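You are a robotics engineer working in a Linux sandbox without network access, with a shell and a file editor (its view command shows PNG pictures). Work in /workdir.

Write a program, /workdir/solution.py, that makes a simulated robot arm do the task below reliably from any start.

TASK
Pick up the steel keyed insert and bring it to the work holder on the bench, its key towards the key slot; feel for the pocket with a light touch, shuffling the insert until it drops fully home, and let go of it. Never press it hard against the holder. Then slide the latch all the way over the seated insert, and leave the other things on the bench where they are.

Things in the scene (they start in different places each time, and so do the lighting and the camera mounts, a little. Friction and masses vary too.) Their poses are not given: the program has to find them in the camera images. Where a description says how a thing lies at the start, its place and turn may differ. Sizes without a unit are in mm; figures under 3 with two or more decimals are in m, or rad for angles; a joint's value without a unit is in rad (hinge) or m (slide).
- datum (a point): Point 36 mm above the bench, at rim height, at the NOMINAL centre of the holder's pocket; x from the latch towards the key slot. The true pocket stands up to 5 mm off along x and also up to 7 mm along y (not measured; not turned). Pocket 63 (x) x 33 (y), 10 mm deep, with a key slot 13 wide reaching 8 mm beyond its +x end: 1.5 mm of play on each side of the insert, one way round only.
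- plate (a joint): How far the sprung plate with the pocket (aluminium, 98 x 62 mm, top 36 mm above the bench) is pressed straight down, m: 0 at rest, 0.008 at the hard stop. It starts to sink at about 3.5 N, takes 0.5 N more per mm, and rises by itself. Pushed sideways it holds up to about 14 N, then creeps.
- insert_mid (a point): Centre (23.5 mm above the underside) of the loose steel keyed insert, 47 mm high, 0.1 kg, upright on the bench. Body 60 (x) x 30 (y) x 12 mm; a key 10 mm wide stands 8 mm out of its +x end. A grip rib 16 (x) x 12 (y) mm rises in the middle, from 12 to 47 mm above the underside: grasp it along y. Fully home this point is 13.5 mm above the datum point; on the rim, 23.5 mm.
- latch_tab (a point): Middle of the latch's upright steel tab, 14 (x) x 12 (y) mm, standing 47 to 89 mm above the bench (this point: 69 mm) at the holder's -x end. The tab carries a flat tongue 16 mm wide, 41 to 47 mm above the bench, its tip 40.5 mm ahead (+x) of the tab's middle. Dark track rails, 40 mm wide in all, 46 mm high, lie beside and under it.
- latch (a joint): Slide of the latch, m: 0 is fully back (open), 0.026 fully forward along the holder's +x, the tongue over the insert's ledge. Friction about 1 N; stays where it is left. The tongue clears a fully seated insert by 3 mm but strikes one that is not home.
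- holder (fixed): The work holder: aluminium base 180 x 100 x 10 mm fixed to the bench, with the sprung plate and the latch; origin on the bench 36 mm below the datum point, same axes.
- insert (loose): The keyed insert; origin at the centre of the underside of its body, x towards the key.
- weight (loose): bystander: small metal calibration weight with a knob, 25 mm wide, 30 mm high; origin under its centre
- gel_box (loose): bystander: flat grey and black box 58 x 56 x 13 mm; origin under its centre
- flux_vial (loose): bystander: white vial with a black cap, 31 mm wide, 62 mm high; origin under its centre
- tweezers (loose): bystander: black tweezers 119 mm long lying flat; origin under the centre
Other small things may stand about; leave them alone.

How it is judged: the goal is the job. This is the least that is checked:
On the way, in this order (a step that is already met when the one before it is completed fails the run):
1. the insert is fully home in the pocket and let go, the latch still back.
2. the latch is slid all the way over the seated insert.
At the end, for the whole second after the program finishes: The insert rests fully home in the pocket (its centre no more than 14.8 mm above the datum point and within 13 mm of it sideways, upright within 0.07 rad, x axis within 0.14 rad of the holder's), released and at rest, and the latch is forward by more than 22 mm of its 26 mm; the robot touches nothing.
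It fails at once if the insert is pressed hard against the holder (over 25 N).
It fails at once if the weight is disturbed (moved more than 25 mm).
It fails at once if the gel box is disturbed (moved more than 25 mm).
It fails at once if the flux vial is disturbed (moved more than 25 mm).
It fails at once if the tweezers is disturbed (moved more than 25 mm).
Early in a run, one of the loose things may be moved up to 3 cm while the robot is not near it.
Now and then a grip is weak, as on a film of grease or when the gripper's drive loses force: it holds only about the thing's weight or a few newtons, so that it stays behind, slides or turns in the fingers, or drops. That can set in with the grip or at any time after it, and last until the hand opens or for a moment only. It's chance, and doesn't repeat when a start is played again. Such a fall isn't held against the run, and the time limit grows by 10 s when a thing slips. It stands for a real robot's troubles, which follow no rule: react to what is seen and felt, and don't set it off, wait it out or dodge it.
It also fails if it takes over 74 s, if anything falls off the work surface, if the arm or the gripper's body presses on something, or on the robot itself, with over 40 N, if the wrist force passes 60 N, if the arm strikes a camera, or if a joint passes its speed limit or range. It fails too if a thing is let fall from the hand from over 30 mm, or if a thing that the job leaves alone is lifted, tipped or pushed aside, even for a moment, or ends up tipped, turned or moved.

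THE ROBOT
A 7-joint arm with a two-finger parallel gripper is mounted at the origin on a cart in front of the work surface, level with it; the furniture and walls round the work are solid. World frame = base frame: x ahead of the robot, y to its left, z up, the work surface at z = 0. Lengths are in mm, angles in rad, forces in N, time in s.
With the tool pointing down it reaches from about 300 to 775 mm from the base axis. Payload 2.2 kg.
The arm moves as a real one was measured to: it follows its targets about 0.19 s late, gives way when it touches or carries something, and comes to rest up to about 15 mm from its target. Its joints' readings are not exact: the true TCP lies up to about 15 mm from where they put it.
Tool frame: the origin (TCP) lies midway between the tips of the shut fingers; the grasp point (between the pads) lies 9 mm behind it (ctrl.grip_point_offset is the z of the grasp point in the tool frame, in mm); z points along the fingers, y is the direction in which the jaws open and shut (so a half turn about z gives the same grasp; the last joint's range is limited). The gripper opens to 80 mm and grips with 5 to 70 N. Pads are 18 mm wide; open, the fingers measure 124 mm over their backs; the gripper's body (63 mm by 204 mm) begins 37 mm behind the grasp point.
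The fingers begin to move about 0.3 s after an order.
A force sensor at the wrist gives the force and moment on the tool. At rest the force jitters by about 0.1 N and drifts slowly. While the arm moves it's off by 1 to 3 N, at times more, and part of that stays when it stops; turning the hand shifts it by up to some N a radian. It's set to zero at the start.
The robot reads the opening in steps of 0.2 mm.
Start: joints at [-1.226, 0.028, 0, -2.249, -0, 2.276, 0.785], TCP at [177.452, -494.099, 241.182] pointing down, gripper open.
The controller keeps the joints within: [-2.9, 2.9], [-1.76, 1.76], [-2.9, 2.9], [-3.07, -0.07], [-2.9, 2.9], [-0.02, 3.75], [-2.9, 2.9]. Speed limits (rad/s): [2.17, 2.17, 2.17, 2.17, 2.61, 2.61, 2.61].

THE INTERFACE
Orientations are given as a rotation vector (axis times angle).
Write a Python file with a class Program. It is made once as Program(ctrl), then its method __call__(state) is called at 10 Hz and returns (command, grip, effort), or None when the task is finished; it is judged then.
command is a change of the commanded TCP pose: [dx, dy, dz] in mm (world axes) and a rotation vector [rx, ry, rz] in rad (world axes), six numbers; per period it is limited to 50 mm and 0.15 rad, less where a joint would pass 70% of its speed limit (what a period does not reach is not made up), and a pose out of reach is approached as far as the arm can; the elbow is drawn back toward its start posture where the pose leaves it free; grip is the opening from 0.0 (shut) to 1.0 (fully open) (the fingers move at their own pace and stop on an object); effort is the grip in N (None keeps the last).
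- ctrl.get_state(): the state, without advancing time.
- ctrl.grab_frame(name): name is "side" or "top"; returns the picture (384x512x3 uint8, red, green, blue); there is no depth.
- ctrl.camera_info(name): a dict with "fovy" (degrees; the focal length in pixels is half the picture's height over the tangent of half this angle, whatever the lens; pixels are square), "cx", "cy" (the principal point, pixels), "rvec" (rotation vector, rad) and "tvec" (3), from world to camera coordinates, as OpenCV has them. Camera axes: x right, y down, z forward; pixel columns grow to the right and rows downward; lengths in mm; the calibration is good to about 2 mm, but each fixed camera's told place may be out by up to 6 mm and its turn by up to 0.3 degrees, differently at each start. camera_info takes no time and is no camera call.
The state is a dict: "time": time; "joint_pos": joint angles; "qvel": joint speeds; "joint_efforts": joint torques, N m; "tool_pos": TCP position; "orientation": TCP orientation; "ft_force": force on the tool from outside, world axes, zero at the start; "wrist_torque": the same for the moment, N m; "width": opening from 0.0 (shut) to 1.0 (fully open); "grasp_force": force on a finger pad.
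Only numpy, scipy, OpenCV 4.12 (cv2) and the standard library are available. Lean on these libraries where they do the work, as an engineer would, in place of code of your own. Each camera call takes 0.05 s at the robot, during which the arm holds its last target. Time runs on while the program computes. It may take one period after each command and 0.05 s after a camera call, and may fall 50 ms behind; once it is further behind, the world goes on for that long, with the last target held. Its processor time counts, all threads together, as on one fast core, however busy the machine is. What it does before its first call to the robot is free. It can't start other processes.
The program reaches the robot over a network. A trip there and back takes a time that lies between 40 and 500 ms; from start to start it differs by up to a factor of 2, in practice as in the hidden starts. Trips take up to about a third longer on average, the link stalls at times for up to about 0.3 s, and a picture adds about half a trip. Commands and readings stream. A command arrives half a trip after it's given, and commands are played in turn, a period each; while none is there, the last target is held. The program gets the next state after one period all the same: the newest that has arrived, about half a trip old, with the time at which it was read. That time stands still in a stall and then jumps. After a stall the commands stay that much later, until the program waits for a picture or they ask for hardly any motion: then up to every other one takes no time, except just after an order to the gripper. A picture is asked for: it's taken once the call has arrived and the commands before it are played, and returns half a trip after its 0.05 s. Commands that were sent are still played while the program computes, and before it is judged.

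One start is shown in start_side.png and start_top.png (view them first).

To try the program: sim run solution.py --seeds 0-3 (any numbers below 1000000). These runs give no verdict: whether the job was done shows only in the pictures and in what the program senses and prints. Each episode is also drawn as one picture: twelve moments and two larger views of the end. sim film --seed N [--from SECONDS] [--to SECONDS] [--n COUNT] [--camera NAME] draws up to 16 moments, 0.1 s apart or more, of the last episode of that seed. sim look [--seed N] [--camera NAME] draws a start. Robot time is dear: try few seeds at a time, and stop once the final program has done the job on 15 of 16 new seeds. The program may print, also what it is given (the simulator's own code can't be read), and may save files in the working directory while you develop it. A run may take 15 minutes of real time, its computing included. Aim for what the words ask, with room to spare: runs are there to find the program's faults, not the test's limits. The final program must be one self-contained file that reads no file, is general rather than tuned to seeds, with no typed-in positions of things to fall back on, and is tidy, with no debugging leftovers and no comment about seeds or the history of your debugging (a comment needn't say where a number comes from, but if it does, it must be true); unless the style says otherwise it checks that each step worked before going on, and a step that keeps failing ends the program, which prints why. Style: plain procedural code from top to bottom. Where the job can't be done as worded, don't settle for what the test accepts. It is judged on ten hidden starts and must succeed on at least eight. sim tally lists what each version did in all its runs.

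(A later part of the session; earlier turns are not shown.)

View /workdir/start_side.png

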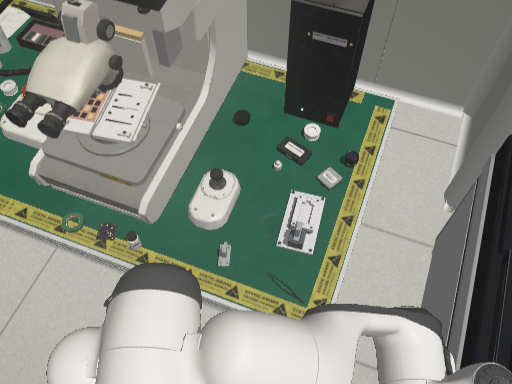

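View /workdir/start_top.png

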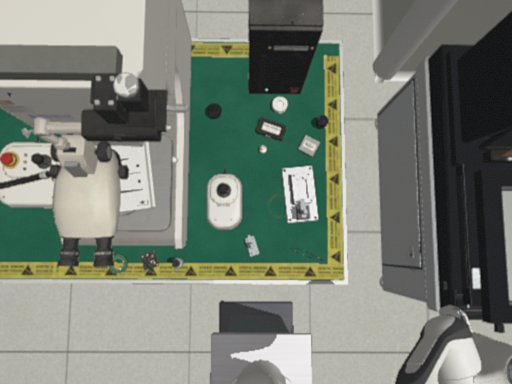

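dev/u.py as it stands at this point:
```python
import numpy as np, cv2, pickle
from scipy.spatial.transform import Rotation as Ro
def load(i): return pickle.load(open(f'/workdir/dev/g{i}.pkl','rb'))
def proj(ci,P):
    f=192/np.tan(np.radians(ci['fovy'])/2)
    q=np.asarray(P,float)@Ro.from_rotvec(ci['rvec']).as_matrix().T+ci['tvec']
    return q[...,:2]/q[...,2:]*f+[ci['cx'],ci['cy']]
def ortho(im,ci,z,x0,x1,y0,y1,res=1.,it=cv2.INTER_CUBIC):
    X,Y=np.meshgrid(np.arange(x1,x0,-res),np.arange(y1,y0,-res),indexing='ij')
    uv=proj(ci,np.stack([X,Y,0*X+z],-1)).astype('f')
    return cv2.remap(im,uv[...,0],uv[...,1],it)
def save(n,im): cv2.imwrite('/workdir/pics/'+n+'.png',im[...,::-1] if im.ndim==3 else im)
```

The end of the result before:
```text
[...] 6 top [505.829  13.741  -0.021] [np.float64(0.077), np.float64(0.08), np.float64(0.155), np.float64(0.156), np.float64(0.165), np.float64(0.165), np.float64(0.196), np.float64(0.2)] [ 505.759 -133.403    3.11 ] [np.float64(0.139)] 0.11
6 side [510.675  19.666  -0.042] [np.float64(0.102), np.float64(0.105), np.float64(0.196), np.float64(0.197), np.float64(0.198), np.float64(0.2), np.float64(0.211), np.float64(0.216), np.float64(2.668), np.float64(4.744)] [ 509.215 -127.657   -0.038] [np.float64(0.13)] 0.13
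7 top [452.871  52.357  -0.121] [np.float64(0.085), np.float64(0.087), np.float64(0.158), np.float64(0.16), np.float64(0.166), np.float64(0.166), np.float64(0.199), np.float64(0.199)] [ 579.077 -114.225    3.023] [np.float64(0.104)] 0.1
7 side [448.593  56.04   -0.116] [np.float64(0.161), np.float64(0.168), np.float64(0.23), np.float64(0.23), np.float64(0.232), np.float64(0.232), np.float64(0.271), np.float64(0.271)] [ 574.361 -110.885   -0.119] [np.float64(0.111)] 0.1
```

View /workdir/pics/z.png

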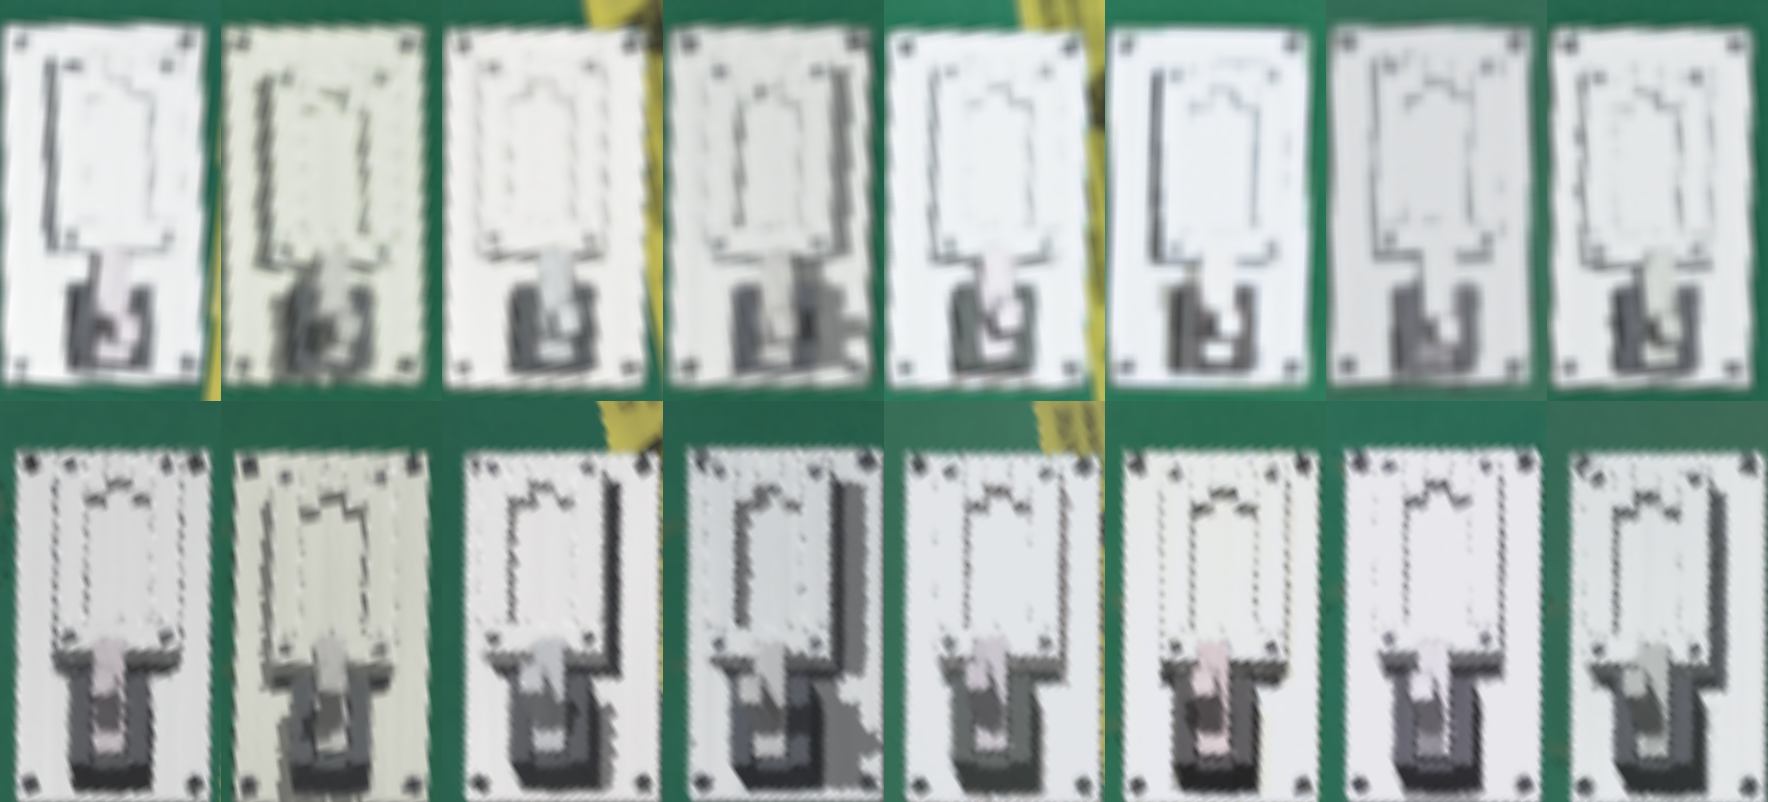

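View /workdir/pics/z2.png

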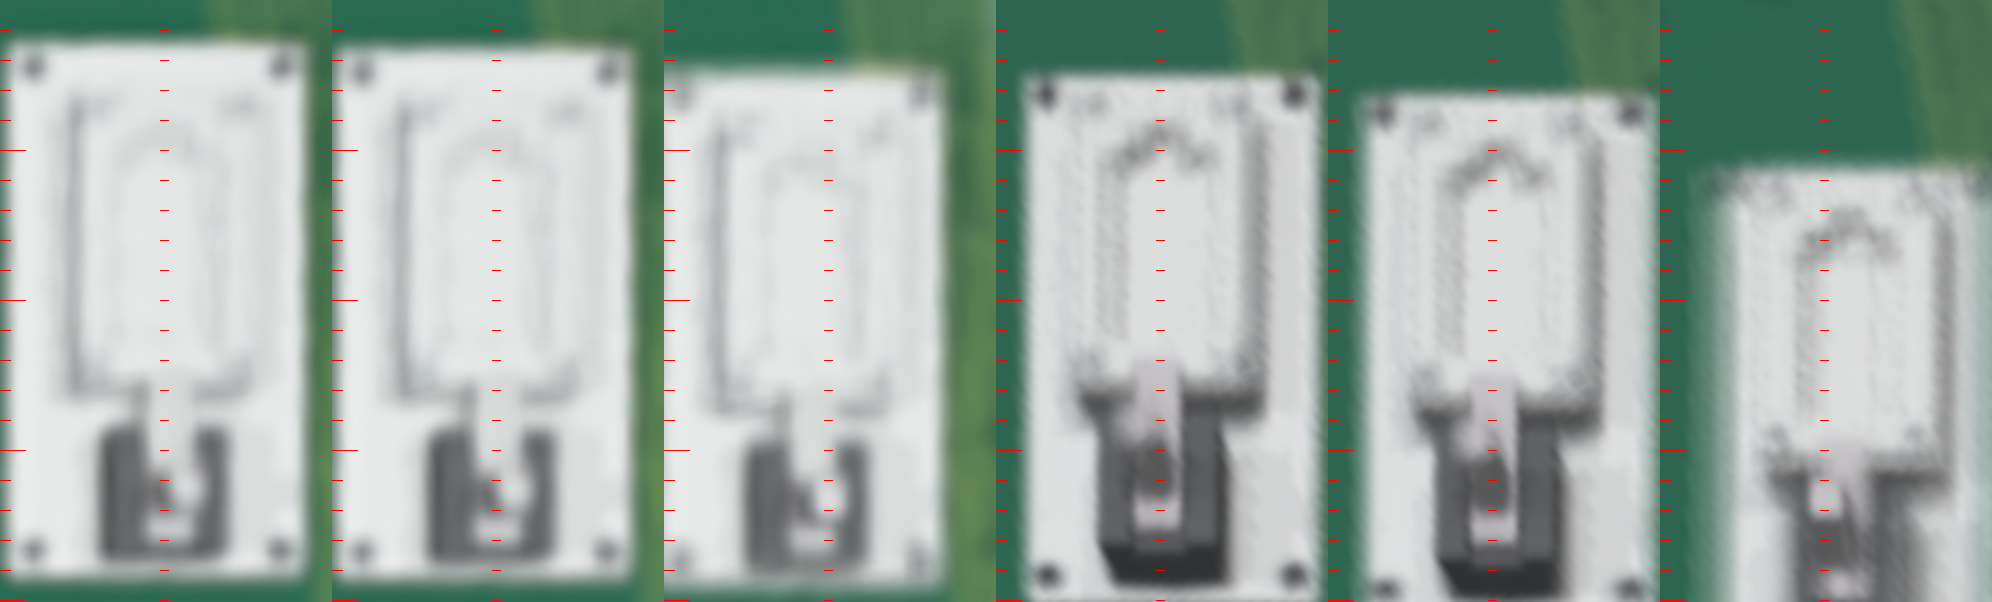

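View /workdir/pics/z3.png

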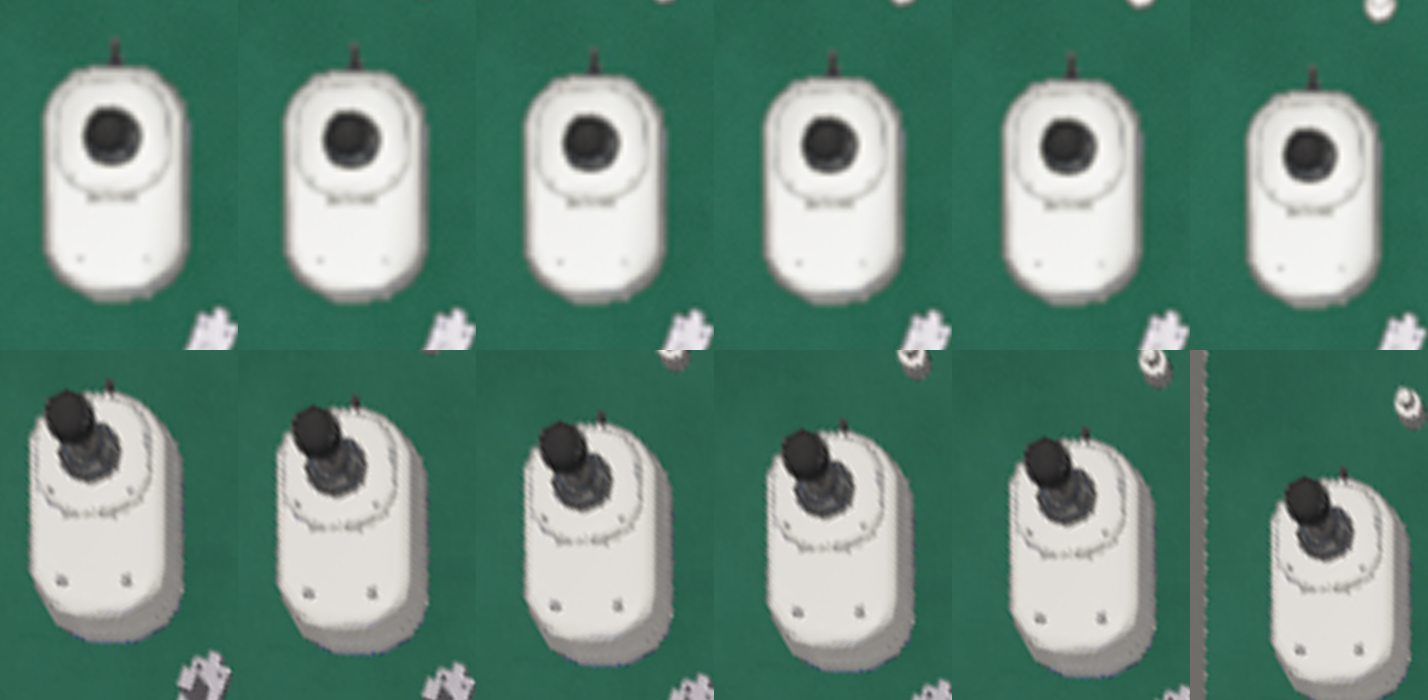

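```bash
cd /workdir; cat > solution.py <<'E'
"""Seat the keyed insert in the work holder, then slide the latch over it.

Lengths are in mm, angles in rad, forces in N. A pose is the array
[x, y, z, yaw, pitch, roll]; with zero angles the tool points straight down.
A place on the bench is [x, y, yaw]. Steps that move the robot are generators
that yield once per control period; `job` at the bottom runs them in order.
"""
from collections import deque
from types import SimpleNamespace

import cv2
import numpy as np
from scipy.optimize import least_squares
from scipy.spatial.transform import Rotation

# Robot
PERIOD = 0.1
LAG = 5                     # periods until a command shows in the readings
FULL_OPENING = 80.0
GRIP_FORCE = 60.0
TOOL_DOWN = Rotation.from_euler("x", np.pi)
YAW_RANGE = (-1.9, 3.1)     # what the last joint allows over the bench
HAND_END = 102.0            # from the tool axis to the end of the gripper's body
HAND_END_RISE = 75.0        # height of that end above the fingertips
FINGER_HALF_WIDTH = 9.0
TRAVEL_Z = 125.0            # fingertips clear the latch tab, even with the arm's errors
PARK = np.array([300.0, -230.0, 150.0, -0.6, 0, 0])  # out of the top camera's way
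ALL = np.ones(6)
ALL_BUT_Z = np.array([1, 1, 0, 1, 1, 1])
ANGLES = np.array([0, 0, 0, 1, 1, 1])

# Insert
BODY_TOP = 12.0
RIB_WIDTH = 12.0
STRADDLE = 25.0             # opening at which the fingertips pass the rib and land on the body
TIP_GAP = 1.5               # fingertips above the body while gripping
LOW_CORNER = np.array([-30.0, -15.0, 0.0])  # the corner that enters the pocket first

# Holder; x is counted from the middle of its base
BASE_TOP = 10.0
RIM_Z = 36.0
FLOOR_Z = 26.0
DATUM_X = 19.0
TAB_BACK_X = -72.5
LATCH_TRAVEL = 26.0
LATCH_PUSH_Z = 61.0

# Feeling for the pocket
CARRY_Z = 58.0              # underside of the insert
START_OFFSET = np.array([10.0, 11.0])  # puts the low corner inside the pocket wherever that stands
TILT = np.array([-0.12, 0.10])         # pitch and roll that lower that corner
PRESS = 4.5
NUDGE = 5.0
HOME_TOLERANCE = 3.5

TRIES = 4


class Failed(Exception):
    """The job can't go on; the message says why."""


# ---------------------------------------------------------------- geometry

def turn(yaw):
    cos, sin = np.cos(yaw), np.sin(yaw)
    return np.array([[cos, -sin], [sin, cos]])


def to_world(place, xy):
    return np.asarray(xy) @ turn(place[2]).T + place[:2]


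def to_local(place, xy):
    return (np.asarray(xy) - place[:2]) @ turn(place[2])


def attitude(pose):
    return Rotation.from_euler("ZYX", pose[3:])


def wrap(angle, middle=0.0):
    return (angle - middle + np.pi) % (2 * np.pi) - np.pi + middle


def wrist_yaw(yaw):
    yaw = wrap(yaw, np.mean(YAW_RANGE))
    if not YAW_RANGE[0] <= yaw <= YAW_RANGE[1]:
        raise Failed("the wrist can't turn far enough")
    return yaw


def grid(x0, x1, y0, y1, step=2.0):
    xs, ys = np.arange(x0, x1 + step / 2, step), np.arange(y0, y1 + step / 2, step)
    return np.stack(np.meshgrid(xs, ys, indexing="ij"), axis=-1)


def box_distance(xy, x0, x1, y0, y1):
    """Signed distance from a rectangle's sides, negative inside."""
    x, y = xy[..., 0], xy[..., 1]
    return np.max([x0 - x, x - x1, y0 - y, y - y1], axis=0)


def insert_outline(xy):
    return np.minimum(box_distance(xy, -30, 30, -15, 15), box_distance(xy, 0, 38, -5, 5))


def base_outline(xy):
    return box_distance(xy, -90, 90, -50, 50)


def hand_outline(xy):
    return box_distance(xy, -20, 20, 0, HAND_END)


# ---------------------------------------------------------------- vision
# Everything is measured in the top camera, so that its mounting error cancels.

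def sample(image, camera, xy, z):
    """Values of a picture at a 2-D array of world points at height z."""
    focal = image.shape[0] / 2 / np.tan(np.radians(camera["fovy"]) / 2)
    points = np.dstack([xy, np.full(xy.shape[:2], z)])
    local = points @ Rotation.from_rotvec(camera["rvec"]).as_matrix().T + camera["tvec"]
    pixels = focal * local[..., :2] / local[..., 2:] + [camera["cx"], camera["cy"]]
    return cv2.remap(image, pixels.astype(np.float32), None, cv2.INTER_LINEAR)


def look(robot):
    """A top picture, and how much of each pixel is something colourless rather than mat."""
    red, green, blue = cv2.split(robot.ctrl.grab_frame("top").astype(np.float32))
    colour = green - np.minimum(red, blue)
    mat = (green > 1.25 * red) & (green > blue) & (colour > 20)
    strength = np.median(colour[mat] / green[mat])
    cover = 1 - colour / (strength * np.clip(green, 1, np.median(green[mat])))
    return SimpleNamespace(camera=robot.ctrl.camera_info("top"), blue=blue,
                           mat_blue=np.median(blue[mat]), cover=np.clip(cover, 0, 1))


def soft_mask(distance):
    return 0.5 - 0.5 * np.tanh(distance / 2.6)


def fit_outline(image, camera, outline, z, guess):
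    """Refine the place of a flat outline; returns it and the misfit as a share of the contrast."""
    points = grid(-100, 100, -60, 60)
    points = to_world(guess, points[np.abs(outline(points)) < 7])
    seen = sample(image, camera, points[None], z)[0]
    low, high = np.percentile(seen, [15, 85])
    seen = (seen - low) / max(high - low, 1e-3)

    def residuals(p):
        return p[3] + p[4] * soft_mask(outline(to_local(p, points)) - p[5]) - seen

    fit = least_squares(residuals, [*guess, 0, 1, 0], loss="soft_l1", f_scale=0.1,
                        x_scale=[1, 1, 0.02, 0.1, 0.1, 1], max_nfev=20)
    return fit.x[:3], np.sqrt(np.mean(fit.fun ** 2)) / max(fit.x[4], 1e-3)


def rectangles(image, camera, level, z, size):
    """Rough places, both ways round, of blobs of about the given size within reach."""
    points = grid(250, 800, -450, 450)
    mask = (sample(image, camera, points, z) > level).astype(np.uint8)
    mask = cv2.morphologyEx(mask, cv2.MORPH_OPEN, np.ones((3, 3), np.uint8))
    for contour in cv2.findContours(mask, cv2.RETR_LIST, cv2.CHAIN_APPROX_SIMPLE)[0]:
        (column, row), sides, degrees = cv2.minAreaRect(contour)
        if np.abs(2 * np.sort(sides)[::-1] - size).max() < 12:
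            yaw = (np.pi / 2 if sides[0] > sides[1] else 0) - np.radians(degrees)
            for half_turn in (0, np.pi):
                yield np.array([*points[0, 0] + 2 * np.array([row, column]), yaw + half_turn])


def find_insert(view):
    fits = [fit_outline(view.cover, view.camera, insert_outline, BODY_TOP, guess)
            for level in (0.5, 0.7)
            for guess in rectangles(view.cover, view.camera, level, BODY_TOP, (66, 30))]
    place, misfit = min(fits, key=lambda fit: fit[1], default=(None, np.inf))
    return place if misfit < 0.17 else None


def find_holder(view):
    for level in (1.6, 1.3, 1.9):
        for guess in rectangles(view.blue, view.camera, level * view.mat_blue, BASE_TOP, (180, 100)):
            rails, plate = (sample(view.blue, view.camera, to_world(guess, grid(x - 12, x + 12, -18, 18)), RIM_Z).mean()
                            for x in (-65, 65))
            if rails < 0.85 * plate:
                place, misfit = fit_outline(view.blue, view.camera, base_outline, BASE_TOP, guess)
                if misfit < 0.2:
                    return place
    return None


def find_hand(view, pose):
    """How far the hand is seen from where the joints put it, from the end of the gripper's body."""
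    centre = pose[:3] + attitude(pose).apply([0, 0, HAND_END_RISE])
    place = np.array([centre[0], centre[1], pose[3]])
    window, reach = grid(-30, 30, HAND_END - 26, HAND_END + 10, 1.0), 26
    area = grid(-30 - reach, 30 + reach, HAND_END - 26 - reach, HAND_END + 10 + reach, 1.0)
    seen = sample(view.cover, view.camera, to_world(place, area), centre[2])
    template = soft_mask(hand_outline(window)).astype(np.float32)
    _, score, _, (column, row) = cv2.minMaxLoc(cv2.matchTemplate(seen, template, cv2.TM_CCOEFF_NORMED))
    return turn(place[2]) @ [row - reach, column - reach] if score > 0.8 else None


def showing_poses(view, insert):
    """Poses beside the insert that show the hand's end against bare mat, the clearest first."""
    options = []
    for distance in (85, 105, 125):
        for bearing in np.arange(-2.6, -1.2, 0.15):
            end = insert[:2] + turn(bearing) @ [distance, 0]
            yaw = np.arctan2(end[1] - HAND_END, end[0]) - 0.2
            xy = end - turn(yaw) @ [0, HAND_END - 10]
            behind = to_world([*end, yaw], grid(-42, 42, -25, 32, 4.0))
            clutter = sample(view.cover, view.camera, behind, TRAVEL_Z + HAND_END_RISE) > 0.4
            if np.hypot(*xy) > 340:
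                options.append((clutter.mean() + distance / 2000, np.array([*xy, TRAVEL_Z, yaw, 0, 0])))
    return [pose for _, pose in sorted(options, key=lambda option: option[0])]


# ---------------------------------------------------------------- motion

def read(robot, state):
    robot.fresh = state["time"] > robot.time
    robot.time = state["time"]
    angles = (Rotation.from_rotvec(state["orientation"]) * TOOL_DOWN.inv()).as_euler("ZYX")
    angles[0] = wrap(angles[0], np.mean(YAW_RANGE))
    robot.pose = np.concatenate([state["tool_pos"], angles])
    robot.width = state["width"] * FULL_OPENING
    robot.forces.append(np.array(state["ft_force"]))


def force(robot, periods=2):
    return np.mean(list(robot.forces)[-periods:], axis=0) - robot.tare


def tare(robot):
    robot.tare = robot.tare + force(robot, 4)


def step(robot, servo=0):
    """Let a period pass. On the servoed axes, trim the command until the arm is at its goal."""
    if robot.fresh:
        on_the_way = robot.trim - robot.trims[0]
        robot.trim = robot.trim + 0.35 * servo * (robot.goal - robot.pose - on_the_way)
    robot.trims.append(robot.trim)
    yield


def wait(robot, seconds, servo=0):
    for _ in range(round(seconds / PERIOD)):
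        yield from step(robot, servo)


def move(robot, goal, speed=250.0, servo=0):
    """Glide to a pose at the given mean speed; the arm arrives LAG periods later."""
    start, change = robot.goal, goal - robot.goal
    seconds = 0.25 + max(np.linalg.norm(change[:3]) / speed, np.abs(change[3:]).max() / 0.9)
    for share in np.linspace(0, 1, int(np.ceil(seconds / PERIOD)) + 1)[1:]:
        robot.goal = start + change * share ** 2 * (3 - 2 * share)
        yield from step(robot, servo)


def at_height(pose, z):
    return np.array([pose[0], pose[1], z, *pose[3:]])


def settle(robot, tolerance, seconds=2.0):
    """Wait for the arm to arrive, then take out the error that its friction leaves."""
    yield from wait(robot, LAG * PERIOD)
    for _ in range(round(seconds / PERIOD)):
        error = np.abs(robot.goal - robot.pose)
        if error[:3].max() < tolerance and error[3:].max() < tolerance / 100:
            return
        yield from step(robot, ALL)


def descend(robot, lowest, speed, limit):
    """Go straight down until something pushes back; returns whether something did."""
    beyond = 0
    while beyond < LAG:
        if force(robot)[2] > limit:
            return True
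        beyond += robot.goal[2] <= lowest
        robot.goal = at_height(robot.goal, max(lowest, robot.goal[2] - speed * PERIOD))
        yield from step(robot, ALL_BUT_Z)
    return False


def lean(robot, yaw, push, servo=ANGLES):
    """One period of pushing with a force given in axes turned by yaw; None leaves an axis alone."""
    axes = Rotation.from_euler("z", yaw)
    shortfall = np.nan_to_num(np.array(push, float) + axes.inv().apply(force(robot)))
    if robot.fresh:
        velocity = np.clip(shortfall * [3.2, 3.2, 2.2], -20, 20)
        robot.goal = robot.goal + np.r_[axes.apply(velocity) * PERIOD, 0, 0, 0]
    yield from step(robot, servo)


def lean_until_stopped(robot, yaw, push, seconds):
    """Push until the hand stands still against about that force; returns whether it came to."""
    wanted = np.nan_to_num(np.array(push, float))
    places = deque(maxlen=4)
    for _ in range(round(seconds / PERIOD)):
        yield from lean(robot, yaw, push)
        if robot.fresh:
            places.append(robot.pose[:3])
        felt = -Rotation.from_euler("z", -yaw).apply(force(robot))
        if len(places) == 4 and np.ptp(places, axis=0).max() < 0.5 and np.all(felt * wanted >= 0.75 * wanted ** 2):
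            return True
    return False


def set_opening(robot, opening):
    """Order an opening and wait until the fingers stand still."""
    robot.opening = opening
    yield from wait(robot, 0.7)
    for _ in range(15):
        before = robot.width
        yield from step(robot)
        if robot.fresh and abs(robot.width - before) < 0.3:
            return


def rise(robot):
    if robot.goal[2] < TRAVEL_Z - 10:
        yield from move(robot, at_height(robot.goal, TRAVEL_Z), speed=130)


def park(robot):
    yield from rise(robot)
    yield from move(robot, PARK)
    yield from wait(robot, 0.3)


# ---------------------------------------------------------------- the steps of the job

def survey(robot):
    for _ in range(TRIES):
        view = look(robot)
        holder, insert = find_holder(view), find_insert(view)
        if holder is not None and insert is not None:
            return view, holder, insert
        yield from wait(robot, 0.5)
    raise Failed("can't see the " + ("holder" if holder is None else "insert"))


def calibrate(robot, view, insert):
    """Show the hand to the camera beside the insert.

    Returns what to add to a place seen to get it in the arm's own coordinates, and the new view.
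    """
    for pose in showing_poses(view, insert)[:TRIES]:
        yield from move(robot, pose)
        yield from wait(robot, 0.6)
        view = look(robot)
        yield from step(robot)
        error = find_hand(view, robot.pose)
        if error is not None:
            robot.trim = robot.trim + (robot.goal - robot.pose) * ANGLES
            return np.r_[-error, 0], view
    raise Failed("can't see the hand")


def holding(robot):
    return abs(robot.width - RIB_WIDTH) < 2.5


def grip(robot):
    """With the fingertips resting on the insert's body, ease off and shut them on the rib.

    Returns the pitch of the hand at which the insert was taken, or None if it wasn't.
    """
    touched = robot.pose[2]
    robot.goal = at_height(robot.goal, touched + TIP_GAP)
    yield from wait(robot, 0.4)
    yield from set_opening(robot, 0.0)
    if not holding(robot):
        return None
    return SimpleNamespace(pitch=robot.pose[4], tips=BODY_TOP + max(robot.pose[2] - touched, 0))


def pick(robot, insert):
    """Feel down onto the insert, grip it and lift it.

    Returns the grasp and the arm's reading of the bench height, or None if it failed.
    """
    robot.opening = STRADDLE
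    above = np.array([insert[0], insert[1], 80.0, wrist_yaw(insert[2]), 0, 0])
    if np.hypot(*(above - robot.goal)[:2]) > 170:
        yield from move(robot, at_height(above, TRAVEL_Z))
    yield from move(robot, above, speed=170)
    yield from settle(robot, 1.5)
    tare(robot)
    touched = yield from descend(robot, 40.0, 50.0, 4.0)
    touched = touched or (yield from descend(robot, -14.0, 22.0, 3.0))
    bench = robot.pose[2] - BODY_TOP
    if not touched or abs(bench) > 20:
        print("the fingertips did not land on the insert's body")
        return None
    grasp = yield from grip(robot)
    if grasp is None:
        print("the fingers did not shut on the rib")
        return None
    grasp.x = to_local(insert, robot.pose[:2])[0]
    yield from move(robot, at_height(robot.goal, bench + CARRY_Z + grasp.tips), speed=90)
    return grasp, bench


def carrying_pose(grasp, corner, yaw, tilt):
    """The hand's pose that puts the insert's low corner at a point."""
    pose = np.array([0, 0, 0, yaw, *tilt])
    pose[:3] = corner + attitude(pose).apply([grasp.x, 0, grasp.tips] - LOW_CORNER)
    pose[4] += grasp.pitch
    return pose


def feel_for_pocket(robot, holder, bench, grasp):
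    """Dip a corner into the pocket, slide it up to both walls, then level the insert and shuffle it home.

    Returns False if the insert left the fingers before it touched the plate.
    """
    yaw = wrist_yaw(holder[2])
    corner = np.r_[to_world(holder, [DATUM_X, 0] + START_OFFSET + LOW_CORNER[:2]), bench + CARRY_Z]
    tilted = carrying_pose(grasp, corner, yaw, TILT)
    yield from move(robot, tilted, speed=160)
    yield from settle(robot, 2.0)
    if not holding(robot):
        return False
    tare(robot)
    yield from descend(robot, tilted[2] - CARRY_Z + RIM_Z - 4, 22.0, 1.5)
    yield from lean_until_stopped(robot, yaw, [-NUDGE, -NUDGE, -PRESS], 6.0)

    levelling = (carrying_pose(grasp, corner, yaw, (0, 0)) - tilted) / 12
    for _ in range(12):
        robot.goal = robot.goal + levelling
        yield from lean(robot, yaw, [-3, -2, -PRESS], servo=0)
    for period in range(20):
        phase = 2 * np.pi * period / 10
        robot.goal = robot.goal + np.r_[turn(yaw) @ [0, 2 * np.cos(phase)], 0, 0.02 * np.cos(phase), 0, 0]
        yield from lean(robot, yaw, [-1, 0, -PRESS], servo=0)
    for _ in range(6):
        yield from lean(robot, yaw, [0, 0, -2.5])
    return True


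def let_go(robot, holder, bench):
    """Open the fingers and rest their tips on the insert's body; returns how far it stands above home."""
    yield from set_opening(robot, STRADDLE - 3)
    yield from lean_until_stopped(robot, holder[2], [None, None, -2.5], 3.0)
    return robot.pose[2] - (bench + FLOOR_Z + BODY_TOP)


def slide_latch(robot, holder, bench):
    """Push the tab with the shut fingers; returns how far the latch was felt to go."""
    yaw = wrist_yaw(holder[2])
    touching = TAB_BACK_X - FINGER_HALF_WIDTH
    behind = np.array([*to_world(holder, [touching - 11, 0]), bench + 108, yaw, 0, 0])
    robot.opening = 0.0
    yield from move(robot, behind, speed=170)
    yield from settle(robot, 2.5)
    tare(robot)
    if (yield from descend(robot, bench + LATCH_PUSH_Z, 60.0, 5.0)):
        return 0.0
    tare(robot)
    stopped = yield from lean_until_stopped(robot, yaw, [7.0, None, None], 6.0)
    travel = to_local(holder, robot.pose[:2])[0] - touching
    yield from move(robot, at_height(behind, robot.goal[2]), speed=90)
    return travel if stopped else 0.0


def job(robot):
    view, holder, insert = yield from survey(robot)
    to_arm, view = yield from calibrate(robot, view, insert)
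    holder = holder + to_arm
    insert = find_insert(view)
    print("holder", holder, "insert", insert, to_arm)
    picked = yield from pick(robot, insert + to_arm)
    if picked is None:
        raise Failed("pick")
    grasp, bench = picked
    print(robot.time, grasp, bench)
    if not (yield from feel_for_pocket(robot, holder, bench, grasp)):
        raise Failed("lost")
    proud = yield from let_go(robot, holder, bench)
    print(robot.time, "proud", proud, to_local(holder, robot.pose[:2]))
    robot.opening = 34
    yield from move(robot, at_height(robot.goal, bench + 108), speed=110)
    if proud < HOME_TOLERANCE:
        print("latch", (yield from slide_latch(robot, holder, bench)))
    yield from park(robot)
    look(robot)


class Program:
    def __init__(self, ctrl):
        self.robot = robot = SimpleNamespace(
            ctrl=ctrl, time=-1.0, opening=STRADDLE, trim=np.zeros(6), tare=np.zeros(3),
            trims=deque([np.zeros(6)], maxlen=LAG), forces=deque(maxlen=4))
        read(robot, ctrl.get_state())
        robot.goal = self.sent = robot.pose
        self.steps = job(robot)

    def __call__(self, state):
        robot = self.robot
        read(robot, state)
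        try:
            next(self.steps)
        except StopIteration:
            return None
        except Failed as reason:
            print("giving up:", reason)
            return None
        target = robot.goal + robot.trim
        rotation = (attitude(target) * attitude(self.sent).inv()).as_rotvec()
        command = np.r_[target[:3] - self.sent[:3], rotation]
        self.sent = target
        return command, robot.opening / FULL_OPENING, GRIP_FORCE
E
cat > dev/mk.py <<'E'
# builds dev/w.py = solution + logging wrapper
s=open('/workdir/solution.py').read()
s+='''
import pickle as _pk, os as _os
_P=Program
class _C:
    def __init__(s,c,pics): s.c=c; s.pics=pics; s.grip_point_offset=c.grip_point_offset
    def get_state(s): return s.c.get_state()
    def camera_info(s,n): return s.c.camera_info(n)
    def grab_frame(s,n):
        im=s.c.grab_frame(n); s.pics.append((n,im,s.c.get_state(),s.c.camera_info(n))); return im
class Program(_P):
    def __init__(s,c):
        s.log=[]; s.pics=[]; super().__init__(_C(c,s.pics))
    def __call__(s,st):
        r=None
        try:
            r=super().__call__(st)
        finally:
            g=s.steps; names=[]
            while g is not None and g.gi_frame is not None:
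                names.append(g.gi_code.co_name+(':%d'%g.gi_frame.f_lineno)); 
                if len(names)==1: s.loc={k:v for k,v in g.gi_frame.f_locals.items() if isinstance(v,(np.ndarray,float))}
                g=g.gi_yieldfrom
            b=s.robot
            s.log.append(dict(st=st,pose=b.pose,goal=b.goal,trim=b.trim,f=force(b,1),w=b.width,names=names))
            if r is None:
                i=0
                while _os.path.exists(f'/workdir/dev/r{i}.pkl'): i+=1
                _pk.dump((s.log,s.pics,s.loc),open(f'/workdir/dev/r{i}.pkl','wb')); print('log',i)
        return r
'''
open('/workdir/dev/w.py','w').write(s)
E
cat > dev/show.py <<'E'
import sys,pickle,numpy as np
sys.path.insert(0,'/workdir'); import solution as S
np.set_printoptions(precision=1,suppress=True,linewidth=220,formatter={'float':lambda v:'%6.1f'%v})
log,pics,loc=pickle.load(open(f'/workdir/dev/r{sys.argv[1]}.pkl','rb'))
t0,t1,k=map(float,sys.argv[2:5]); h=loc['holder']
def L(p): return np.r_[S.to_local(h,p[:2])-[S.DATUM_X,0],p[2]-loc.get('bench',0),1000*S.wrap(p[3]-h[2]),1000*p[4:]]
for i,e in enumerate(log):
    t=e['st']['time']
    if t0<=t<=t1 and i%k==0: print('%5.1f'%t,L(e['pose']),'g',L(e['goal'])[:3],'tr',e['trim'][:3],'F',np.r_[e['f'][:2]@S.turn(h[2]),e['f'][2]],'w%.1f %.0f'%(e['w'],e['st']['grasp_force']),' '.join(e['names'][1:-1]))
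E
cd dev; python3 -c "
from u import *; import sys; sys.path.insert(0,'..'); import solution as S, time
from types import SimpleNamespace as N
np.set_printoptions(precision=3,suppress=True,linewidth=200)
for i in range(8):
    d=load(i); r=N(ctrl=N(grab_frame=lambda n:d[n][0],camera_info=lambda n:d[n+'_i']))
    t=time.time(); v=S.look(r); I=S.find_insert(v); H=S.find_holder(v); P=S.showing_poses(v,I)[0]; t=time.time()-t
    print(I,H,P,round(t,2),np.sort([S.fit_outline(v.cover,v.camera,S.insert_outline,12,g)[1] for g in S.rectangles(v.cover,v.camera,.5,12,(66,30))]))
"
```

```text
[435.24   45.875  -0.363] [ 518.879 -160.031    0.072] [ 391.908 -119.295  125.      -0.512    0.       0.   ] 0.08 [0.064 0.199]
[439.359  51.914   0.325] [ 551.298 -116.595    0.196] [ 371.274 -110.228  125.      -0.507    0.       0.   ] 0.06 [0.073 0.197]
[428.591  82.424   0.264] [ 574.372 -171.965   -0.216] [365.567 -82.326 125.     -0.445   0.      0.   ] 0.06 [0.079 0.198]
[428.301  66.058   0.227] [ 538.917 -103.167   -0.181] [362.164 -97.135 125.     -0.483   0.      0.   ] 0.06 [0.074 0.216]
[417.069  64.255   0.397] [ 600.693 -175.756   -0.188] [ 375.942 -102.115  125.      -0.485    0.       0.   ] 0.06 [0.066 0.203]
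[424.386  96.308   0.187] [ 571.504 -133.373   -0.003] [352.328 -65.351 125.     -0.41    0.      0.   ] 0.06 [0.073 0.192]
[505.063  13.946  -0.031] [ 505.77  -133.393   -0.032] [ 388.434 -110.779  125.      -0.496    0.       0.   ] 0.1 [0.077 0.195 0.328 0.334]
[452.82   52.464  -0.12 ] [ 579.068 -114.206   -0.119] [ 373.749 -105.785  125.      -0.495    0.       0.   ] 0.06 [0.072 0.199]
```

```bash
cd /workdir; python3 dev/mk.py; sim run dev/w.py --seeds 0; python3 dev/show.py 0 3 80 2
```

```text
seed 0: ran (8.89 s, 0.07 s of it while the program computed)
  peaks (forces smoothed over 0.04 s; joint_speed as a share of its limit): {'wrist_N': 15.44, 'joint_speed': 0.26}
  printed:
    holder [ 5.72613544e+02 -1.73346191e+02 -2.16171574e-01] insert [4.28595101e+02 8.24161442e+01 2.64226416e-01] [-1.7582953  -1.38144766  0.        ]
    the fingertips did not land on the insert's body
    giving up: pick
    log 0
seed 0 drawn, picture: /workdir/pics/film_10_0.png
1 run
  3.3 [-247.1   42.4  126.3 -224.9   10.7   -0.0] g [-238.6   59.5  125.0] tr [   0.0    0.0    0.0] F [  -3.0   -1.2   -0.1] w25.0 0 pick:389 move:259
  3.5 [-245.6   45.2  126.6 -212.7    4.2   -0.2] g [-233.3   96.4  125.0] tr [   0.0    0.0    0.0] F [  -3.0   -1.8   -0.6] w25.0 0 pick:389 move:259
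  3.7 [-243.5   65.2  126.4 -140.4    0.5   -3.0] g [-226.7  142.6  125.0] tr [   0.0    0.0    0.0] F [  -3.6   -2.4   -0.3] w25.0 0 pick:389 move:259
  3.9 [-237.6  104.2  127.6   14.0   -5.5   -3.9] g [-220.5  185.7  125.0] tr [   0.0    0.0    0.0] F [  -4.7   -2.1   -1.1] w25.0 0 pick:389 move:259
  4.1 [-230.9  150.9  128.5  198.0  -13.7   -4.8] g [-216.5  213.2  125.0] tr [   0.0    0.0    0.0] F [  -3.6   -4.9   -0.3] w25.0 0 pick:389 move:259
  4.3 [-225.0  190.7  128.3  355.6  -21.0   -3.7] g [-215.9  217.2  121.7] tr [   0.0    0.0    0.0] F [  -4.8   -3.1   -0.1] w25.0 0 pick:390 move:259
  4.5 [-221.7  213.0  126.4  439.3  -23.2    0.7] g [-215.9  217.2  102.5] tr [   0.0    0.0    0.0] F [  -4.2   -2.6   -0.4] w25.0 0 pick:390 move:259
  4.7 [-222.2  214.4  119.6  462.2  -10.7   -0.5] g [-215.9  217.2   83.3] tr [   0.0    0.0    0.0] F [  -4.1   -4.2    0.7] w25.0 0 pick:390 move:259
  4.9 [-222.1  211.0  102.7  476.8   -5.2   -1.1] g [-215.9  217.2   80.0] tr [   0.0    0.0    0.0] F [  -4.1   -3.4    0.2] w25.0 0 pick:391 settle:268 wait:250
  5.1 [-222.8  210.7   84.8  478.8    1.1    4.9] g [-215.9  217.2   80.0] tr [   0.0    0.0    0.0] F [  -5.1   -4.7   -1.3] w25.0 0 pick:391 settle:268 wait:250
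  5.3 [-221.8  211.8   80.0  479.4    3.9    7.2] g [-215.9  217.2   80.0] tr [   0.0    0.0    0.0] F [  -4.4   -4.1   -0.4] w25.0 0 pick:391 settle:268 wait:250
  5.5 [-220.7  212.4   80.4  481.4    2.3    4.3] g [-215.9  217.2   80.0] tr [   3.4    2.1   -0.2] F [  -4.4   -4.4   -0.0] w25.0 0 pick:391 settle:273
  5.7 [-219.6  213.0   80.9  483.2    0.8    1.3] g [-215.9  217.2   80.0] tr [   4.2    2.9   -0.5] F [  -4.0   -4.5    0.5] w25.0 0 pick:391 settle:273
  5.9 [-217.8  214.9   81.9  484.8   -3.0   -1.8] g [-215.9  217.2   80.0] tr [   4.1    2.9   -1.3] F [  -4.1   -3.9   -0.0] w25.0 0 pick:391 settle:273
  6.1 [-217.4  215.3   81.7  486.1   -2.7   -3.8] g [-215.9  217.2   80.0] tr [   5.0    3.5   -1.7] F [  -4.6   -4.2   -0.3] w25.0 0 pick:391 settle:273
  6.3 [-217.1  215.0   80.9  486.2   -1.2   -5.3] g [-215.9  217.2   80.0] tr [   5.4    4.2   -1.7] F [  -4.4   -4.2   -0.2] w25.0 0 pick:391 settle:273
  6.5 [-216.4  215.7   80.5  483.9   -1.2   -5.1] g [-215.9  217.2   75.0] tr [   5.3    4.4   -1.8] F [  -0.1   -0.1   -0.1] w25.0 0 pick:393 descend:284
  6.7 [-216.3  216.7   80.1  479.3   -0.8   -3.7] g [-215.9  217.2   65.0] tr [   5.5    4.4   -1.8] F [   0.2    0.2    0.4] w25.0 0 pick:393 descend:284
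  6.9 [-217.0  216.6   74.9  478.9    0.5   -2.4] g [-215.9  217.2   55.0] tr [   6.0    4.5   -1.8] F [   0.0    0.3    0.8] w25.0 0 pick:393 descend:284
  7.1 [-217.4  216.8   64.8  477.6    1.2    1.3] g [-215.9  217.2   45.0] tr [   6.5    4.5   -1.8] F [  -0.4    0.4    0.7] w25.0 0 pick:393 descend:284
  7.3 [-217.0  217.2   54.3  476.4    1.6    4.3] g [-215.9  217.2   40.0] tr [   6.7    4.4   -1.8] F [   0.2   -0.1   -0.0] w25.0 0 pick:393 descend:284
  7.5 [-214.5  218.0   51.6  476.7   -6.2    2.3] g [-215.9  217.2   40.0] tr [   6.3    4.3   -1.8] F [  -2.5   -0.6   10.3] w25.0 5
```

```bash
cd /workdir; cat > dev/hand.py <<'E'
import sys; sys.path.insert(0,'/workdir'); from u import *; import solution as S
from types import SimpleNamespace as N
from collections import deque
def view(p): return S.look(N(ctrl=N(grab_frame=lambda n:p[1],camera_info=lambda n:p[3])))
def pose(st):
    r=N(time=-1,forces=deque()); S.read(r,st); return r.pose
def panel(p):
    v=view(p); q=pose(p[2]); c=q[:3]+S.attitude(q).apply([0,0,S.HAND_END_RISE]); pl=np.r_[c[:2],q[3]]
    g=S.to_world(pl,S.grid(-70,70,-130,130,.5))
    a=S.sample(p[1],v.camera,g,c[2]); b=cv2.cvtColor((S.sample(v.cover,v.camera,g,c[2])*255).astype(np.uint8),cv2.COLOR_GRAY2RGB)
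    e=S.find_hand(v,q); print(e, None if e is None else e@S.turn(q[3]))
    for m in (a,b): cv2.rectangle(m,(260,100),(260+204,180),(255,0,0))
    return np.vstack([a[::-1,::-1],b[::-1,::-1]])
if __name__=='__main__':
    save('z',np.hstack([panel(pickle.load(open(f'r{i}.pkl','rb'))[1][1]) for i in sys.argv[1:]]))
E
cd dev; python3 hand.py 0; python3 show.py 0 0 3.4 1; sim film --seed 0 --from 7 --to 8.5 --n 4 --camera side
```

View /workdir/pics/z.png

View /workdir/pics/film_10_0.png

```text
[1.75835185 1.38137569] [1. 2.]
  0.0 [-336.8 -397.0  240.1 -1009.8    2.7    0.0] g [-336.3 -394.3  239.4] tr [   0.0    0.0    0.0] F [   0.0    0.0    0.0] w80.0 0 calibrate:352 move:259
  0.3 [-336.8 -397.0  240.1 -1009.8    2.7    0.0] g [-334.6 -386.7  237.4] tr [   0.0    0.0    0.0] F [   0.0   -0.1    0.0] w80.0 0 calibrate:352 move:259
  0.4 [-336.9 -396.9  240.0 -1009.8    2.9    0.0] g [-332.0 -374.6  234.2] tr [   0.0    0.0    0.0] F [  -0.1   -0.0    0.4] w80.0 0 calibrate:352 move:259
  0.5 [-337.2 -396.3  239.3 -1009.7    4.5    0.0] g [-328.5 -358.5  230.0] tr [   0.0    0.0    0.0] F [   0.0   -0.5   -0.2] w80.0 0 calibrate:352 move:259
  0.6 [-336.7 -393.5  237.0 -1006.0    9.7    0.1] g [-324.2 -338.9  224.9] tr [   0.0    0.0    0.0] F [  -1.0   -0.1   -0.5] w77.9 0 calibrate:352 move:259
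  0.7 [-334.2 -386.4  232.8 -994.5   18.8    0.2] g [-319.3 -316.4  219.1] tr [   0.0    0.0    0.0] F [  -1.5   -0.6    0.3] w69.3 0 calibrate:352 move:259
  0.8 [-329.7 -374.6  227.7 -973.2   24.6    0.3] g [-313.8 -291.3  212.5] tr [   0.0    0.0    0.0] F [  -1.6   -0.8    0.7] w59.5 0 calibrate:352 move:259
  0.9 [-324.0 -358.3  222.3 -943.3   27.9    0.1] g [-308.0 -264.3  205.5] tr [   0.0    0.0    0.0] F [  -0.7   -0.8   -0.4] w49.6 0 calibrate:352 move:259
  1.0 [-318.0 -338.0  216.7 -906.5   29.8   -1.1] g [-301.7 -235.8  198.0] tr [   0.0    0.0    0.0] F [  -1.5   -1.1   -0.3] w39.7 0 calibrate:352 move:259
  1.1 [-311.9 -314.5  210.9 -863.9   30.8   -3.4] g [-295.3 -206.3  190.4] tr [   0.0    0.0    0.0] F [  -1.2    0.4    0.3] w29.6 0 calibrate:352 move:259
  1.2 [-306.3 -290.7  205.2 -820.8   31.2   -6.2] g [-288.8 -176.2  182.5] tr [   0.0    0.0    0.0] F [  -0.6   -0.4   -0.6] w25.6 0 calibrate:352 move:259
  1.3 [-299.3 -260.0  197.8 -767.3   31.4   -6.9] g [-282.3 -146.2  174.7] tr [   0.0    0.0    0.0] F [  -1.8   -0.6    0.2] w25.1 0 calibrate:352 move:259
  1.4 [-292.9 -230.1  190.6 -714.9   31.2   -6.4] g [-275.8 -116.7  167.0] tr [   0.0    0.0    0.0] F [  -1.8    0.9   -1.1] w25.0 0 calibrate:352 move:259
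  1.5 [-286.6 -199.4  183.2 -659.4   30.6   -5.3] g [-269.6  -88.2  159.6] tr [   0.0    0.0    0.0] F [  -1.7   -0.0    0.3] w25.0 0 calibrate:352 move:259
  1.6 [-280.7 -168.6  175.8 -601.4   29.6   -4.0] g [-263.7  -61.2  152.5] tr [   0.0    0.0    0.0] F [  -2.4   -0.0   -0.0] w25.0 0 calibrate:352 move:259
  1.7 [-275.2 -138.3  168.4 -542.3   28.1   -2.7] g [-258.3  -36.1  146.0] tr [   0.0    0.0    0.0] F [  -2.2   -1.0   -0.0] w25.0 0 calibrate:352 move:259
  1.8 [-270.0 -108.9  161.4 -487.5   26.3   -2.5] g [-253.4  -13.6  140.1] tr [   0.0    0.0    0.0] F [  -2.9    0.5   -0.4] w25.0 0 calibrate:352 move:259
  1.9 [-265.1  -80.9  154.9 -436.8   23.9   -3.4] g [-249.1    6.0  135.0] tr [   0.0    0.0    0.0] F [  -1.9   -0.6   -0.2] w25.0 0 calibrate:352 move:259
  2.0 [-261.0  -54.7  149.9 -389.9   19.8   -5.8] g [-245.6   22.1  130.8] tr [   0.0    0.0    0.0] F [  -2.4   -1.2   -0.1] w25.0 0 calibrate:352 move:259
  2.1 [-257.3  -31.0  145.9 -346.8   14.9   -9.1] g [-243.0   34.2  127.7] tr [   0.0    0.0    0.0] F [  -2.8   -0.7   -0.2] w25.0 0 calibrate:352 move:259
  2.2 [-253.8  -10.0  141.9 -308.8   11.2  -11.6] g [-241.3   41.8  125.7] tr [   0.0    0.0    0.0] F [  -3.9   -0.7    0.0] w25.0 0 calibrate:352 move:259
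  2.3 [-250.7    8.1  137.6 -277.7    9.2  -11.3] g [-240.8   44.5  125.0] tr [   0.0    0.0    0.0] F [  -2.5   -0.0    0.4] w25.0 0 calibrate:352 move:259
  2.4 [-249.0   22.6  133.3 -254.0    8.9   -9.3] g [-240.8   44.5  125.0] tr [   0.0    0.0    0.0] F [  -3.7   -1.1   -0.2] w25.0 0 calibrate:353 wait:250
  2.5 [-248.3   32.9  129.5 -237.9    9.7   -6.5] g [-240.8   44.5  125.0] tr [   0.0    0.0    0.0] F [  -3.5   -0.6   -0.5] w25.0 0 calibrate:353 wait:250
  2.6 [-248.1   39.0  127.0 -229.0   10.9   -4.0] g [-240.8   44.5  125.0] tr [   0.0    0.0    0.0] F [  -3.2   -1.1    0.0] w25.0 0 calibrate:353 wait:250
  2.7 [-247.8   41.9  125.9 -225.1   11.7   -2.7] g [-240.8   44.5  125.0] tr [   0.0    0.0    0.0] F [  -3.1   -0.9   -0.4] w25.0 0 calibrate:353 wait:250
  2.8 [-247.6   42.7  125.7 -224.2   11.8   -1.9] g [-240.8   44.5  125.0] tr [   0.0    0.0    0.0] F [  -3.1   -1.4   -0.5] w25.0 0 calibrate:353 wait:250
  2.9 [-247.3   42.6  125.9 -224.6   11.3   -1.0] g [-240.8   44.5  125.0] tr [   0.0    0.0    0.0] F [  -3.2   -1.6   -0.3] w25.0 0 calibrate:353 wait:250
  3.0 [-247.2   42.2  126.1 -224.9   11.0   -0.6] g [-240.8   44.5  125.0] tr [   0.0    0.0    0.0] F [  -3.2   -1.5   -0.1] w25.0 0 calibrate:355
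  3.2 [-247.1   42.2  126.3 -225.0   10.6   -0.1] g [-240.2   48.5  125.0] tr [   0.0    0.0    0.0] F [  -3.0   -1.5   -0.5] w25.0 0 pick:389 move:259
  3.3 [-247.1   42.4  126.3 -224.9   10.7   -0.0] g [-238.6   59.5  125.0] tr [   0.0    0.0    0.0] F [  -3.0   -1.2   -0.1] w25.0 0 pick:389 move:259
picture: /workdir/dev/pics/part_0_0.png
```

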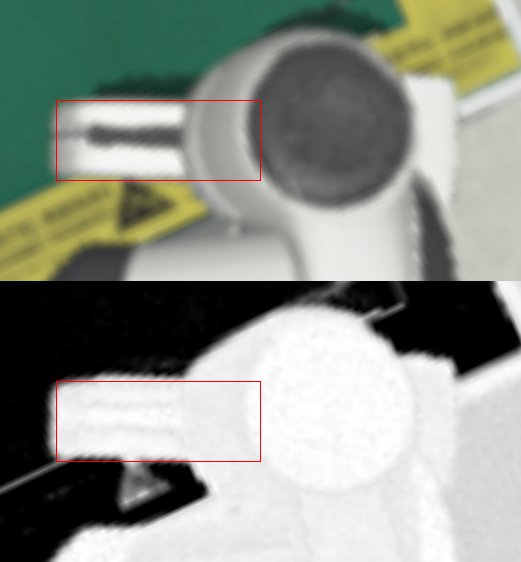

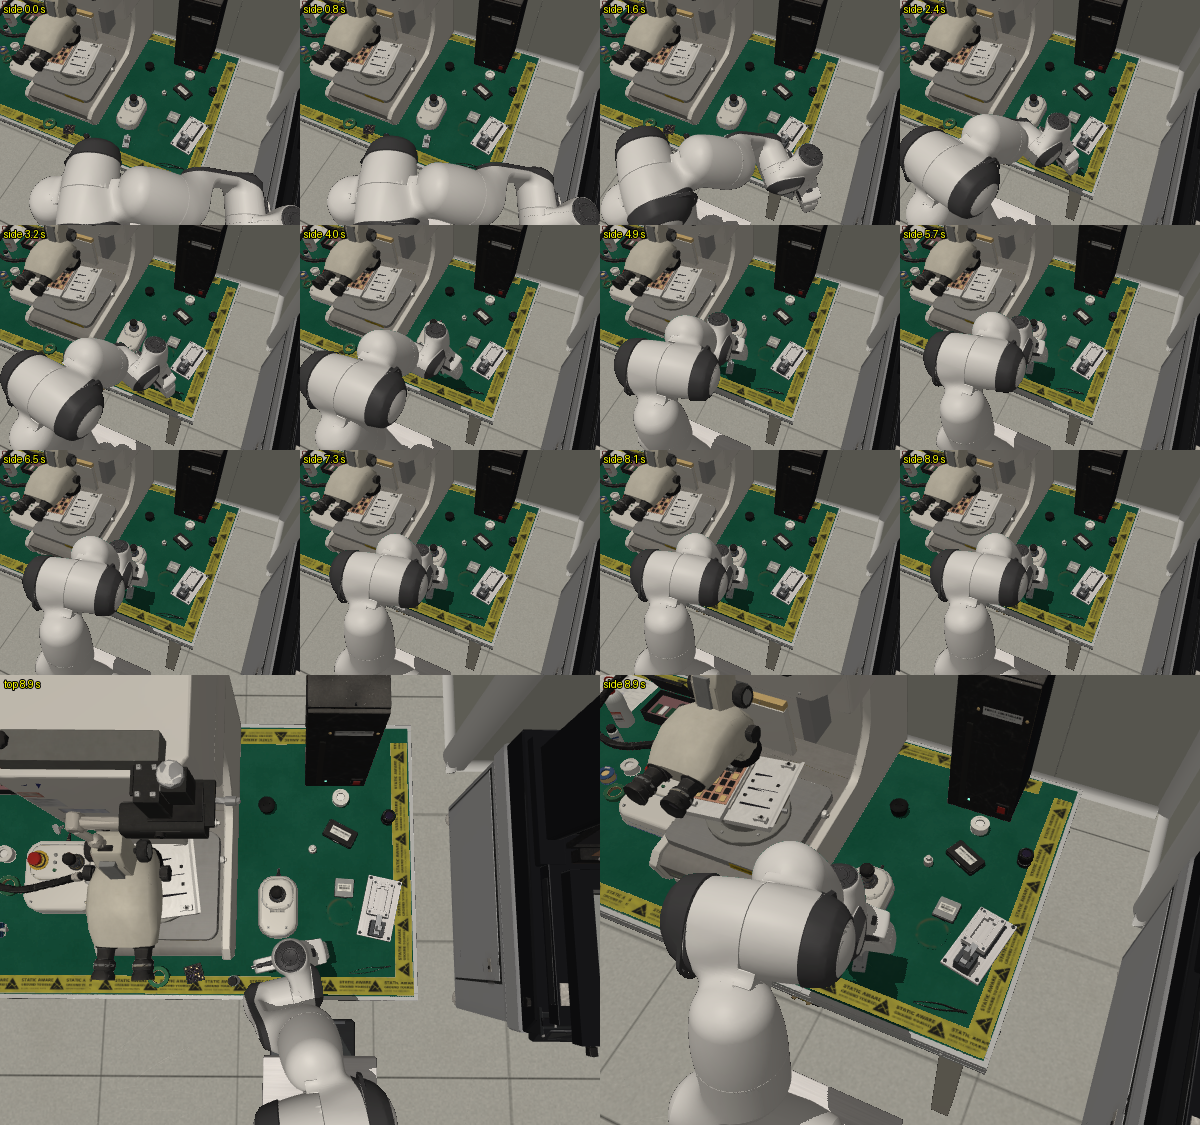

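```bash
cd /workdir; cat > dev/cal_job.py <<'E'
def job(robot):
    np.set_printoptions(precision=2,suppress=True)
    view, holder, insert = yield from survey(robot)
    to_arm, view = yield from calibrate(robot, view, insert)
    insert = find_insert(view)
    print('insert',insert,'err',-to_arm)
    for yaw in (-1.57,-0.5,0.3,2.9):
        yield from move(robot,np.array([400,-70,125,yaw,0,0.]))
        yield from wait(robot,0.8); v=look(robot); yield from step(robot)
        print(yaw,find_hand(v,robot.pose))
    robot.opening=46
    yield from move(robot,np.array([400,-70,125,0,0,0.]))
    insert=find_insert(v) if find_insert(v) is not None else insert
    a=insert+to_arm
    yield from move(robot,np.array([a[0],a[1],80,a[2],0,0])); yield from settle(robot,1.5)
    yield from descend(robot,32,40,5); yield from wait(robot,.3)
    v=look(robot); yield from step(robot); print('at insert',find_hand(v,robot.pose))
    yield from set_opening(robot,0); p=robot.pose.copy(); print('grip',p,robot.width)
    yield from set_opening(robot,46)
    yield from park(robot); n=find_insert(look(robot)); print('before',insert,'after',n,'hand y err',-to_local(n,p[:2])[1], 'predicted', (-to_arm[:2]@turn(n[2]))[1],'yaw',n[2]-p[3])
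E
python3 dev/mk.py; cat dev/w.py dev/cal_job.py > dev/w2.py; sim run dev/w2.py --seeds 0-2
```

```text
seed 0: ran (30.09 s, 0.12 s of it while the program computed)
  peaks (forces smoothed over 0.04 s; joint_speed as a share of its limit): {'wrist_N': 1.09, 'joint_speed': 0.47}
  printed:
    insert [428.6   82.42   0.26] err [ 1.76  1.38 -0.  ]
    -1.57 None
    -0.5 [0.49 0.87]
    0.3 None
    2.9 [-1.16  3.41]
    at insert [0.96 0.26]
    grip [430.61  63.88  32.38   0.27   0.    -0.  ] 11.520000000000001
    before [431.08  65.36   0.27] after [431.1   65.47   0.26] hand y err 1.4162360241502812 predicted 0.8780525263714672 yaw -0.00629483230688932
    log 2
seed 1: ran (29.37 s, 0.12 s of it while the program computed)
  peaks (forces smoothed over 0.04 s; joint_speed as a share of its limit): {'wrist_N': 1.4, 'joint_speed': 0.47}
  printed:
    insert [462.    41.89   0.31] err [-5.96  7.84 -0.  ]
    -1.57 None
    -0.5 None
    0.3 None
    2.9 [-7.6  10.31]
    at insert None
    grip [469.26  33.57  32.46   0.32   0.    -0.  ] 11.520000000000001
    before [462.    41.89   0.31] after [462.07  42.86   0.31] hand y err 11.014725162248709 predicted 9.271768109202622 yaw -0.012674036198890515
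    log 1
seed 2: ran (29.38 s, 0.11 s of it while the program computed)
  peaks (forces smoothed over 0.04 s; joint_speed as a share of its limit): {'wrist_N': 1.15, 'joint_speed': 0.47}
  printed:
    insert [443.1   76.35   0.24] err [ 2.73  3.09 -0.  ]
    -1.57 None
    -0.5 [2.35 2.11]
    0.3 None
    2.9 [0.07 4.12]
    at insert [2.44 2.65]
    grip [441.69  73.17  31.98   0.24   0.    -0.  ] 11.520000000000001
    before [443.12  76.37   0.24] after [443.46  75.13   0.22] hand y err 1.5185067813868762 predicted 2.4078732834955443 yaw -0.017109566502348517
    log 3
seed 0 drawn, picture: /workdir/pics/film_13_0.png
seed 1 drawn, picture: /workdir/pics/film_13_1.png
seed 2 drawn, picture: /workdir/pics/film_13_2.png
3 run
```

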